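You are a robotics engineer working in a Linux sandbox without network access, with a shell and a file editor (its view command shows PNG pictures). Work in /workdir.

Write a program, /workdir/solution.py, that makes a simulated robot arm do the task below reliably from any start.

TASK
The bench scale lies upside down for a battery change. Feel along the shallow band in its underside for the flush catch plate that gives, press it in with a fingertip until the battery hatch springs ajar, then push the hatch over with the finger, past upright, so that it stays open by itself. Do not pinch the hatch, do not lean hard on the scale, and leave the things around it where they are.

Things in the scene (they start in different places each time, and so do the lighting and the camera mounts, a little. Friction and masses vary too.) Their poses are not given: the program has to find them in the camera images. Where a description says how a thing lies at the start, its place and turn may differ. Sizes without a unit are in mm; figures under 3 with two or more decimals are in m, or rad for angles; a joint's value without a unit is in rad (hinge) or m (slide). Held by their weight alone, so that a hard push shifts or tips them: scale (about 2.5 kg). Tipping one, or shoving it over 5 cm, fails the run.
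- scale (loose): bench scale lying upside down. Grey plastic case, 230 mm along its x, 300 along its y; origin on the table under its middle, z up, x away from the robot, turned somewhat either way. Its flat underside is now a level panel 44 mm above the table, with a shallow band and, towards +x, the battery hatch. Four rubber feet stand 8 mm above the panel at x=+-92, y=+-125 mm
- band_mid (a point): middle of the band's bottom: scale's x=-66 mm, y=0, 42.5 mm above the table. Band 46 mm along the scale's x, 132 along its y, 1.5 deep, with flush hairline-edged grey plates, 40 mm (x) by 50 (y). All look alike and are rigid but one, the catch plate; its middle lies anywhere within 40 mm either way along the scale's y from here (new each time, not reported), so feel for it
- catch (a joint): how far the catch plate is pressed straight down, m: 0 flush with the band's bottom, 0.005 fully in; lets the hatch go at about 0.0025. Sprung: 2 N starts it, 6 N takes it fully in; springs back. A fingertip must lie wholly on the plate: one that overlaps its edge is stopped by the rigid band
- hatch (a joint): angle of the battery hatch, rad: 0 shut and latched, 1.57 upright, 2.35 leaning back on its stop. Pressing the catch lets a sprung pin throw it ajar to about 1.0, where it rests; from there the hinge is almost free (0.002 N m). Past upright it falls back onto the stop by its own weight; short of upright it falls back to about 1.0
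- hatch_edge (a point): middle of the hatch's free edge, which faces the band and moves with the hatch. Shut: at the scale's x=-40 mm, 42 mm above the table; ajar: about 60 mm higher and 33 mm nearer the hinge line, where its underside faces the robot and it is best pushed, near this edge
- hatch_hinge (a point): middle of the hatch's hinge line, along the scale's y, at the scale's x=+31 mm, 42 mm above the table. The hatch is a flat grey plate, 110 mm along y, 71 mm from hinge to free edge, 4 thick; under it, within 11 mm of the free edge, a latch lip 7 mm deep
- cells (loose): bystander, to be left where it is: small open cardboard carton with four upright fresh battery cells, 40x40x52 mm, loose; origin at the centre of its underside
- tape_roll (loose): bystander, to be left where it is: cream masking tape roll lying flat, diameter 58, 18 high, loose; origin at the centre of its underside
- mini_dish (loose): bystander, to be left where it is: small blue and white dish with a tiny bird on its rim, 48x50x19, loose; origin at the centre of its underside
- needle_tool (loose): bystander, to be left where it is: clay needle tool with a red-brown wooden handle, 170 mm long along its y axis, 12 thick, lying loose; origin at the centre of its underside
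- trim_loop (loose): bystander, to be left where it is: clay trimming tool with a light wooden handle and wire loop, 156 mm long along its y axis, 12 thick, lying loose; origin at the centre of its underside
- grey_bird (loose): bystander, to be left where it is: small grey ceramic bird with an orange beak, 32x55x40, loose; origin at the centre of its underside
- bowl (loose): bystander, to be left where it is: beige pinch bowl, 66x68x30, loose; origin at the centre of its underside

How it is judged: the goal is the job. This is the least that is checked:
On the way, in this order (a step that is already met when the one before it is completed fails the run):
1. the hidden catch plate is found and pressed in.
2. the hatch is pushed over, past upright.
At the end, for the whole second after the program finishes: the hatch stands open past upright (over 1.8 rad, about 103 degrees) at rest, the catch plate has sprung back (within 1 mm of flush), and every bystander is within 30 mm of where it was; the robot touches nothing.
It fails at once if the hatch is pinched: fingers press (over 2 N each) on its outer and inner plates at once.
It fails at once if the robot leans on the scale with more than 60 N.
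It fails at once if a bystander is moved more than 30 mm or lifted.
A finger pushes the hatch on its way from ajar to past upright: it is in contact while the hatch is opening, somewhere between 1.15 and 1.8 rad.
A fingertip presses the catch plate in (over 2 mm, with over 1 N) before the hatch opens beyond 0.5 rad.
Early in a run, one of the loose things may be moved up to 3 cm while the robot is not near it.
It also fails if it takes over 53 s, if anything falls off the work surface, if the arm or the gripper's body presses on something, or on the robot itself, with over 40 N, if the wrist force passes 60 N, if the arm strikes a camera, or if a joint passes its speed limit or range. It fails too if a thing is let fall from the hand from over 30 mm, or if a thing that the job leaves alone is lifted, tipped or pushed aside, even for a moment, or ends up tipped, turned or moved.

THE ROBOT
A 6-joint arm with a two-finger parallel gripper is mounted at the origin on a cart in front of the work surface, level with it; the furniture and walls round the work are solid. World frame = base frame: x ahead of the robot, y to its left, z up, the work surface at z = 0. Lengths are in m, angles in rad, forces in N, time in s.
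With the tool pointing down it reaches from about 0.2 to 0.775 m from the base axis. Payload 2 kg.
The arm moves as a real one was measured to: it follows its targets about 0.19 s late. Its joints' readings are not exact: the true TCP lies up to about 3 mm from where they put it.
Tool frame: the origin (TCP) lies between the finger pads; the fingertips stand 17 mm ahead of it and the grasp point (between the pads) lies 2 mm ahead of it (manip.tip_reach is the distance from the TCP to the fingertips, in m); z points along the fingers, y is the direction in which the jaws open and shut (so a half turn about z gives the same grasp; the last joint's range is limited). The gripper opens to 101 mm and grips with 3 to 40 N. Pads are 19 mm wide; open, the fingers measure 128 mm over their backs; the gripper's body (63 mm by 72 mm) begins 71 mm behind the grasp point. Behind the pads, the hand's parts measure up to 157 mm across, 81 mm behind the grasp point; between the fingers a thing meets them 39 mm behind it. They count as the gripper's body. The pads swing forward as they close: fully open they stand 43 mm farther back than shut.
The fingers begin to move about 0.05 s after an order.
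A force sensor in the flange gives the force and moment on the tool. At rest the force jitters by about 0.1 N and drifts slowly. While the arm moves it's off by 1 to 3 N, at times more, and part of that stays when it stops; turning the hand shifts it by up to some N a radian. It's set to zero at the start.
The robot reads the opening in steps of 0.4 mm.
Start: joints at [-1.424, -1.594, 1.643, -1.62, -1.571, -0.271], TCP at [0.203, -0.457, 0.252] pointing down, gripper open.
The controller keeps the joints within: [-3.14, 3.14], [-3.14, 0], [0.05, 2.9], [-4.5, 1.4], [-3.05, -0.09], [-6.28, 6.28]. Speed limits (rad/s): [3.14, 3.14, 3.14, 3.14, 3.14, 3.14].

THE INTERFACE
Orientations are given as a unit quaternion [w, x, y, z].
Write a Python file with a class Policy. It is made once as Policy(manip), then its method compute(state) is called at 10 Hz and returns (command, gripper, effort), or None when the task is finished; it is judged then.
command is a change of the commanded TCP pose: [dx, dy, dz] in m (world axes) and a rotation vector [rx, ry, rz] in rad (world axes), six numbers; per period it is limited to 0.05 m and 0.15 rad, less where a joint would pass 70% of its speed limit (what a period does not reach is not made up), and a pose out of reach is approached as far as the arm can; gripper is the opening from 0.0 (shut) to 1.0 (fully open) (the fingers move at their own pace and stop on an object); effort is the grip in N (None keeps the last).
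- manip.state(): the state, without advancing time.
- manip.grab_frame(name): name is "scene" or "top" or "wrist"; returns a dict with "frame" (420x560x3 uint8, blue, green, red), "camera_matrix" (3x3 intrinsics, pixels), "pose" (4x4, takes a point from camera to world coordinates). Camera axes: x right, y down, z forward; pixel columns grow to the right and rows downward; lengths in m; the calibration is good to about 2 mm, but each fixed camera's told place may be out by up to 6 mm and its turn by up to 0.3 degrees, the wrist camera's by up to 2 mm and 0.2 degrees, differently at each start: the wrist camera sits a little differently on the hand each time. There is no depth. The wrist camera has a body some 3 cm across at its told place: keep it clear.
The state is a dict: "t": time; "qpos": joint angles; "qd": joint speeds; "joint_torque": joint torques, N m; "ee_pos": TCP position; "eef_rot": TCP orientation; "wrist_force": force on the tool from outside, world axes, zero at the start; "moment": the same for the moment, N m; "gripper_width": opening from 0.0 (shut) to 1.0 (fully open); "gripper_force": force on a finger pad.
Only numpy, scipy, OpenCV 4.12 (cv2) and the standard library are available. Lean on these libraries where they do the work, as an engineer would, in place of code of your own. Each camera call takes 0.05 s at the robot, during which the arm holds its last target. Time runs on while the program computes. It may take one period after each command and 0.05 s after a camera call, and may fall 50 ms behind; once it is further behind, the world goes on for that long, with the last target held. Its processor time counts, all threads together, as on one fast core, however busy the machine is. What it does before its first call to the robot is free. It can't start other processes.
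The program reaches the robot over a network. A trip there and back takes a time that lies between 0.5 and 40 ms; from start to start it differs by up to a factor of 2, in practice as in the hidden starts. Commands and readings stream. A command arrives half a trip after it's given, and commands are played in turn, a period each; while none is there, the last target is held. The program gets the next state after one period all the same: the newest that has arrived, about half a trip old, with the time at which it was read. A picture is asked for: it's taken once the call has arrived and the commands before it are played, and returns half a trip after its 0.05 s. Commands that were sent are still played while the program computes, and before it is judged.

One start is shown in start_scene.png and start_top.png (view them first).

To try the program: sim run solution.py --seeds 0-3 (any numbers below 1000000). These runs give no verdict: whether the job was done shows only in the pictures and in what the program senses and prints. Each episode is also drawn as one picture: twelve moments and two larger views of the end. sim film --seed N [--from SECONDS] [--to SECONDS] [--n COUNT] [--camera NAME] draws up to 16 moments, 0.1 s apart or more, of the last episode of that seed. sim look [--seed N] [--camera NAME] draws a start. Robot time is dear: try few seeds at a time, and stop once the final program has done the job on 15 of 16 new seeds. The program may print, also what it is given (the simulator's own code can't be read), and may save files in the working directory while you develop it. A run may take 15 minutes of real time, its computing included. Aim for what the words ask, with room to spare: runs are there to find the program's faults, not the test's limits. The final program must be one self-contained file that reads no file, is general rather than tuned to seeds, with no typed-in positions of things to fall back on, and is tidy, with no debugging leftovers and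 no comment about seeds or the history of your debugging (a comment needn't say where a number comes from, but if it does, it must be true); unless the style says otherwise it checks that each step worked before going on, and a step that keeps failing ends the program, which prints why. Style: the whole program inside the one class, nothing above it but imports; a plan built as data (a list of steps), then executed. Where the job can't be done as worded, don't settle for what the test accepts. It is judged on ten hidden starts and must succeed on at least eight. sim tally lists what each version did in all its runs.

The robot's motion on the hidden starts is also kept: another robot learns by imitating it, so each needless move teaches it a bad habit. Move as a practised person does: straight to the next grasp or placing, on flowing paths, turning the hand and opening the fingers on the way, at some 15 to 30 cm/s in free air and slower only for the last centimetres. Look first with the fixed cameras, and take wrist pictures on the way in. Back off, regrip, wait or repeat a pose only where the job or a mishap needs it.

View /workdir/start_scene.png

View /workdir/start_top.png

```bash
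cd /workdir; ls -la; sim --help; sim run --help; sim look --help; sim film --help; nproc
```

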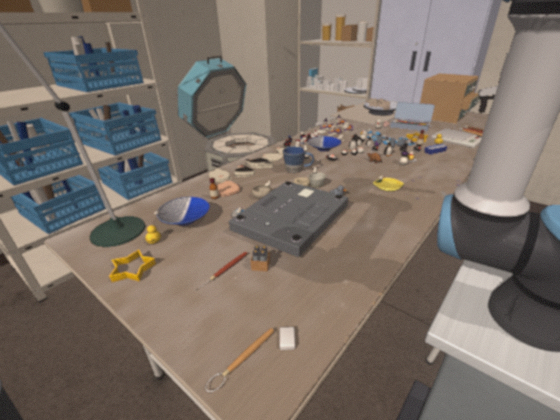

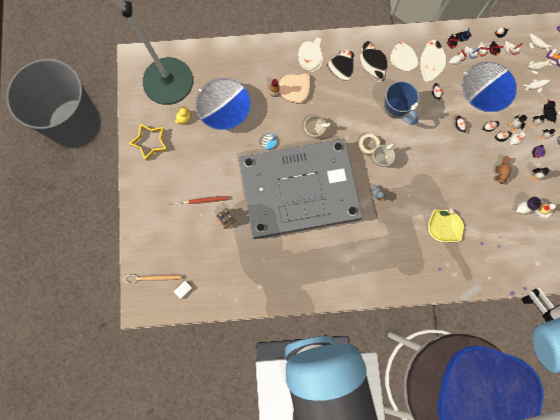

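```text
total 708
drwxr-xr-x  3 agent agent   4096 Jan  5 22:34 .
drwxr-xr-x 23 root  root    4096 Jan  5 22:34 ..
drwxr-xr-x  2 agent agent   4096 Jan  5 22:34 pics
-rw-r--r--  1 agent agent 379373 Jan  1  1970 start_scene.png
-rw-r--r--  1 agent agent 328848 Jan  1  1970 start_top.png
usage: sim [-h] {run,look,film,tally} ...

positional arguments:
  {run,look,film,tally}

options:
  -h, --help            show this help message and exit
usage: sim run [-h] [--seeds SEEDS] [--film] program

positional arguments:
  program

options:
  -h, --help     show this help message and exit
  --seeds SEEDS
  --film
usage: sim look [-h] [--seed SEED] [--camera CAMERA]

options:
  -h, --help       show this help message and exit
  --seed SEED
  --camera CAMERA
usage: sim film [-h] [--seed SEED] [--from START] [--to STOP] [--n N]
                [--camera CAMERA]

options:
  -h, --help       show this help message and exit
  --seed SEED
  --from START
  --to STOP
  --n N
  --camera CAMERA
4
```

```bash
cd /workdir; mkdir -p d; cat > grab.py <<'E'
import numpy as np, cv2, pickle, time, os
class Policy:
    def __init__(s, manip):
        s.m=manip
    def compute(s, st):
        d={n:s.m.grab_frame(n) for n in ("scene","top","wrist")}
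        d['st']=st
        print(st, s.m.tip_reach, [a for a in dir(s.m) if a[0]!='_'])
        for n in ("scene","top","wrist"): print(n,d[n]['camera_matrix'],d[n]['pose'])
        fn='d/s_%d.pkl'%(time.time()*1000); print(fn)
        pickle.dump(d,open(fn,'wb'))
        return None
E
sim run grab.py --seeds 0-5; ls d pics
```

```text
seed 0: ran (1.53 s)
  peaks (forces smoothed over 0.04 s; joint_speed as a share of its limit): {'wrist_N': 0.02, 'joint_speed': 0.0}
  printed:
    {'t': 0.0, 'qpos': array([-1.424304, -1.5939  ,  1.6434  , -1.6203  , -1.5708  , -0.271308]), 'qd': array([ 4.84334686e-04, -2.35187923e-04, -9.73412324e-04, -1.26559063e-04,
           -9.46642779e-04, -3.46578802e-05]), 'joint_torque': array([ 7.89608350e-03, -2.15372880e+01, -2.25129628e+01, -2.40760094e+00,
            1.36430316e-03,  3.39364118e-03]), 'ee_pos': array([ 0.20287725, -0.45698372,  0.25199387]), 'eef_rot': array([ 2.59229188e-06,  8.38376697e-01, -5.45091290e-01, -1.61989685e-07]), 'wrist_force': array([0., 0., 0.]), 'moment': array([-8.34729095e-05, -1.17449050e-03,  7.10461520e-04]), 'gripper_force': 0.0, 'gripper_width': 0.999375} 0.017 ['PlanningError', 'grab_frame', 'state', 'tip_reach']
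    scene [[314.48407556   0.         283.80666717]
     [  0.         314.48407556 216.24274412]
     [  0.           0.           1.        ]] [[-0.7777852  -0.33407725  0.53239326  0.09113236]
     [-0.62813282  0.44326304 -0.63950531  0.60516612]
     [-0.02234607 -0.83181144 -0.55460831  0.51693346]
     [ 0.          0.          0.          1.        ]]
    top [[504.02705517   0.         271.09879449]
     [  0.         504.02705517 207.3556531 ]
     [  0.           0.           1.        ]] [[-4.26741707e-03 -9.77237862e-01  2.12103629e-01  2.88636717e-01]
     [-9.99990333e-01  3.94559645e-03 -1.94051171e-03  1.05794734e-01]
     [ 1.05946619e-03 -2.12109860e-01 -9.77245253e-01  1.34249265e+00]
     [ 0.00000000e+00  0.00000000e+00  0.00000000e+00  1.00000000e+00]]
    wrist [[302.47509178   0.         275.08727643]
     [  0.         302.47509178 208.96962926]
     [  0.           0.           1.        ]] [[-9.13836533e-01 -3.79396904e-01 -1.44778381e-01  2.51987039e-01]
     [-4.06081119e-01  8.52942089e-01  3.28005974e-01 -5.22083294e-01]
     [-9.56875871e-04  3.58535609e-01 -9.33515560e-01  4.08122706e-01]
     [ 0.00000000e+00  0.00000000e+00  0.00000000e+00  1.00000000e+00]]
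    d/s_1799188484016.pkl
seed 1: ran (1.53 s)
  peaks (forces smoothed over 0.04 s; joint_speed as a share of its limit): {'wrist_N': 0.02, 'joint_speed': 0.0}
  printed:
    {'t': 0.0, 'qpos': array([-1.424304, -1.5939  ,  1.6434  , -1.6203  , -1.5708  , -0.271296]), 'qd': array([-7.62464360e-05,  1.59982672e-04, -8.53850034e-04,  1.77086343e-04,
            6.13279502e-04,  6.72666761e-04]), 'joint_torque': array([ 9.75831737e-03, -2.15485490e+01, -2.25087126e+01, -2.40632562e+00,
            1.08538325e-02,  7.95560485e-03]), 'ee_pos': array([ 0.20287725, -0.45698372,  0.25199387]), 'eef_rot': array([ 2.59229286e-06,  8.38373426e-01, -5.45096320e-01, -1.61974131e-07]), 'wrist_force': array([0., 0., 0.]), 'moment': array([0.01361301, 0.00907482, 0.00512953]), 'gripper_force': 0.0, 'gripper_width': 0.999375} 0.017 ['PlanningError', 'grab_frame', 'state', 'tip_reach']
    scene [[314.48407556   0.         283.80666717]
     [  0.         314.48407556 216.24274412]
     [  0.           0.           1.        ]] [[-0.74381959 -0.36945867  0.55698537  0.10730346]
     [-0.66836286  0.41719245 -0.61582591  0.62355096]
     [-0.00484787 -0.83033171 -0.55724837  0.5196026 ]
     [ 0.          0.          0.          1.        ]]
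    top [[504.02705517   0.         271.09879449]
     [  0.         504.02705517 207.3556531 ]
     [  0.           0.           1.        ]] [[-0.01898169 -0.9819609   0.1881289   0.28841295]
     [-0.99981484  0.01804784 -0.00667578  0.09510414]
     [ 0.00316004 -0.18822078 -0.98212166  1.33800889]
     [ 0.          0.          0.          1.        ]]
    wrist [[302.47509178   0.         275.08727643]
     [  0.         302.47509178 208.96962926]
     [  0.           0.           1.        ]] [[-9.13836533e-01 -3.79396904e-01 -1.44778381e-01  2.51987806e-01]
     [-4.06081119e-01  8.52942089e-01  3.28005974e-01 -5.22082831e-01]
     [-9.56875871e-04  3.58535609e-01 -9.33515560e-01  4.08120975e-01]
     [ 0.00000000e+00  0.00000000e+00  0.00000000e+00  1.00000000e+00]]
    d/s_1799188483907.pkl
seed 2: ran (1.53 s)
  peaks (forces smoothed over 0.04 s; joint_speed as a share of its limit): {'wrist_N': 0.02, 'joint_speed': 0.0}
  printed:
    {'t': 0.0, 'qpos': array([-1.424292, -1.5939  ,  1.6434  , -1.6203  , -1.5708  , -0.271296]), 'qd': array([-0.00017734, -0.00034614,  0.00035389,  0.00050331,  0.00022048,
           -0.00063073]), 'joint_torque': array([ 7.92693335e-03, -2.15561187e+01, -2.25132984e+01, -2.40777213e+00,
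            2.14352082e-03, -6.22725005e-03]), 'ee_pos': array([ 0.20288273, -0.45698129,  0.25199387]), 'eef_rot': array([ 2.59229383e-06,  8.38376697e-01, -5.45091290e-01, -1.61958578e-07]), 'wrist_force': array([0., 0., 0.]), 'moment': array([-0.00020898,  0.00197767,  0.00149135]), 'gripper_force': 0.0, 'gripper_width': 0.999375} 0.017 ['PlanningError', 'grab_frame', 'state', 'tip_reach']
    scene [[314.48407556   0.         283.80666717]
     [  0.         314.48407556 216.24274412]
     [  0.           0.           1.        ]] [[-0.75424444 -0.36952419  0.54274046  0.08646741]
     [-0.6565927   0.42301431 -0.6244557   0.60486615]
     [ 0.00116451 -0.82735166 -0.56168307  0.52552562]
     [ 0.          0.          0.          1.        ]]
    top [[504.02705517   0.         271.09879449]
     [  0.         504.02705517 207.3556531 ]
     [  0.           0.           1.        ]] [[-0.02452483 -0.97803031  0.20701508  0.27468487]
     [-0.9996677   0.02563693  0.00269071  0.08757957]
     [-0.00793882 -0.2068803  -0.97833405  1.36687786]
     [ 0.          0.          0.          1.        ]]
    wrist [[302.47509178   0.         275.08727643]
     [  0.         302.47509178 208.96962926]
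     [  0.           0.           1.        ]] [[-9.13836533e-01 -3.79396904e-01 -1.44778381e-01  2.51987940e-01]
     [-4.06081119e-01  8.52942089e-01  3.28005974e-01 -5.22084282e-01]
     [-9.56875871e-04  3.58535609e-01 -9.33515560e-01  4.08119529e-01]
     [ 0.00000000e+00  0.00000000e+00  0.00000000e+00  1.00000000e+00]]
    d/s_1799188484949.pkl
seed 3: ran (1.52 s)
  peaks (forces smoothed over 0.04 s; joint_speed as a share of its limit): {'wrist_N': 0.02, 'joint_speed': 0.0}
  printed:
    {'t': 0.0, 'qpos': array([-1.424304, -1.5939  ,  1.6434  , -1.6203  , -1.5708  , -0.271296]), 'qd': array([-3.10838034e-04,  4.22113920e-04, -7.28949623e-05,  6.64675313e-04,
           -4.30854662e-04, -4.40362078e-04]), 'joint_torque': array([ 7.39468431e-04, -2.15688365e+01, -2.25152331e+01, -2.39813778e+00,
            6.19587750e-03, -1.27287031e-03]), 'ee_pos': array([ 0.20287725, -0.45698372,  0.25199387]), 'eef_rot': array([ 2.59229286e-06,  8.38373426e-01, -5.45096320e-01, -1.61974131e-07]), 'wrist_force': array([0., 0., 0.]), 'moment': array([-0.01071677,  0.00167854,  0.00816966]), 'gripper_force': 0.0, 'gripper_width': 0.999375} 0.017 ['PlanningError', 'grab_frame', 'state', 'tip_reach']
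    scene [[314.48407556   0.         283.80666717]
     [  0.         314.48407556 216.24274412]
     [  0.           0.           1.        ]] [[-0.74037163 -0.3870893   0.54955593  0.09602039]
     [-0.67191554  0.40248022 -0.62172275  0.61654228]
     [ 0.01947683 -0.82956106 -0.55807625  0.52978963]
     [ 0.          0.          0.          1.        ]]
    top [[504.02705517   0.         271.09879449]
     [  0.         504.02705517 207.3556531 ]
     [  0.           0.           1.        ]] [[-0.01226692 -0.9807363   0.19495086  0.28993518]
     [-0.9999108   0.01306156  0.00279103  0.08715345]
     [-0.00528363 -0.19489923 -0.98080904  1.36179477]
     [ 0.          0.          0.          1.        ]]
    wrist [[302.47509178   0.         275.08727643]
     [  0.         302.47509178 208.96962926]
     [  0.           0.           1.        ]] [[-9.13836533e-01 -3.79396904e-01 -1.44778381e-01  2.51987329e-01]
     [-4.06081119e-01  8.52942089e-01  3.28005974e-01 -5.22083902e-01]
     [-9.56875871e-04  3.58535609e-01 -9.33515560e-01  4.08121461e-01]
     [ 0.00000000e+00  0.00000000e+00  0.00000000e+00  1.00000000e+00]]
    d/s_1799188483905.pkl
seed 4: ran (1.54 s)
  peaks (forces smoothed over 0.04 s; joint_speed as a share of its limit): {'wrist_N': 0.02, 'joint_speed': 0.0}
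  printed:
    {'t': 0.0, 'qpos': array([-1.424304, -1.5939  ,  1.6434  , -1.6203  , -1.5708  , -0.271296]), 'qd': array([-9.63371478e-06,  2.09042434e-04, -3.92187296e-04, -1.51022115e-04,
           -6.44864715e-04,  1.58172645e-04]), 'joint_torque': array([ 6.42930187e-03, -2.15627817e+01, -2.25152715e+01, -2.40436665e+00,
           -5.53640238e-03, -4.74065301e-03]), 'ee_pos': array([ 0.20287725, -0.45698372,  0.25199387]), 'eef_rot': array([ 2.59229286e-06,  8.38373426e-01, -5.45096320e-01, -1.61974131e-07]), 'wrist_force': array([0., 0., 0.]), 'moment': array([ 0.00190107, -0.00355564,  0.01663863]), 'gripper_force': 0.0, 'gripper_width': 0.999375} 0.017 ['PlanningError', 'grab_frame', 'state', 'tip_reach']
    scene [[314.48407556   0.         283.80666717]
     [  0.         314.48407556 216.24274412]
     [  0.           0.           1.        ]] [[-0.75721341 -0.37571201  0.53429238  0.10250854]
     [-0.65313264  0.427079   -0.62531695  0.62735193]
     [ 0.00675403 -0.82246217 -0.56877972  0.54125754]
     [ 0.          0.          0.          1.        ]]
    top [[504.02705517   0.         271.09879449]
     [  0.         504.02705517 207.3556531 ]
     [  0.           0.           1.        ]] [[-0.07167193 -0.97426725  0.21369711  0.29060302]
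     [-0.99740896  0.07133914 -0.00927874  0.09331087]
     [-0.00620499 -0.21380844 -0.9768559   1.33460663]
     [ 0.          0.          0.          1.        ]]
    wrist [[302.47509178   0.         275.08727643]
     [  0.         302.47509178 208.96962926]
     [  0.           0.           1.        ]] [[-9.13836489e-01 -3.79396976e-01 -1.44778472e-01  2.51988069e-01]
     [-4.06081218e-01  8.52942036e-01  3.28005988e-01 -5.22081976e-01]
     [-9.56835067e-04  3.58535658e-01 -9.33515541e-01  4.08120882e-01]
     [ 0.00000000e+00  0.00000000e+00  0.00000000e+00  1.00000000e+00]]
    d/s_1799188488742.pkl
seed 5: ran (1.53 s)
  peaks (forces smoothed over 0.04 s; joint_speed as a share of its limit): {'wrist_N': 0.02, 'joint_speed': 0.0}
  printed:
    {'t': 0.0, 'qpos': array([-1.424304, -1.5939  ,  1.6434  , -1.6203  , -1.5708  , -0.271308]), 'qd': array([ 2.99240620e-04,  8.72619862e-04, -5.56822014e-04, -5.12705195e-04,
           -2.08697599e-05, -4.74036442e-05]), 'joint_torque': array([ 7.27873093e-03, -2.15785208e+01, -2.25238729e+01, -2.40040859e+00,
           -7.84124757e-03,  3.95665275e-03]), 'ee_pos': array([ 0.20287725, -0.45698372,  0.25199387]), 'eef_rot': array([ 2.59229188e-06,  8.38376697e-01, -5.45091290e-01, -1.61989685e-07]), 'wrist_force': array([0., 0., 0.]), 'moment': array([-0.01601287, -0.0056319 , -0.00136612]), 'gripper_force': 0.0, 'gripper_width': 0.999375} 0.017 ['PlanningError', 'grab_frame', 'state', 'tip_reach']
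    scene [[314.48407556   0.         283.80666717]
     [  0.         314.48407556 216.24274412]
     [  0.           0.           1.        ]] [[-0.74522722 -0.34268743  0.57201548  0.09803511]
     [-0.66673182  0.39612889 -0.63130862  0.6328259 ]
     [-0.01025033 -0.8518493  -0.52368665  0.51820043]
     [ 0.          0.          0.          1.        ]]
    top [[504.02705517   0.         271.09879449]
     [  0.         504.02705517 207.3556531 ]
     [  0.           0.           1.        ]] [[-0.03627679 -0.97507015  0.21891141  0.26502214]
     [-0.99933509  0.03619711 -0.00437596  0.09349539]
     [-0.0036571  -0.21892459 -0.97573493  1.36461483]
     [ 0.          0.          0.          1.        ]]
    wrist [[302.47509178   0.         275.08727643]
     [  0.         302.47509178 208.96962926]
     [  0.           0.           1.        ]] [[-9.13836533e-01 -3.79396904e-01 -1.44778381e-01  2.51987431e-01]
     [-4.06081119e-01  8.52942089e-01  3.28005974e-01 -5.22084717e-01]
     [-9.56875871e-04  3.58535609e-01 -9.33515560e-01  4.08120578e-01]
     [ 0.00000000e+00  0.00000000e+00  0.00000000e+00  1.00000000e+00]]
    d/s_1799188488602.pkl
6 run
d:
s_1799188483905.pkl
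s_1799188483907.pkl
s_1799188484016.pkl
s_1799188484949.pkl
s_1799188488602.pkl
s_1799188488742.pkl

pics:
```

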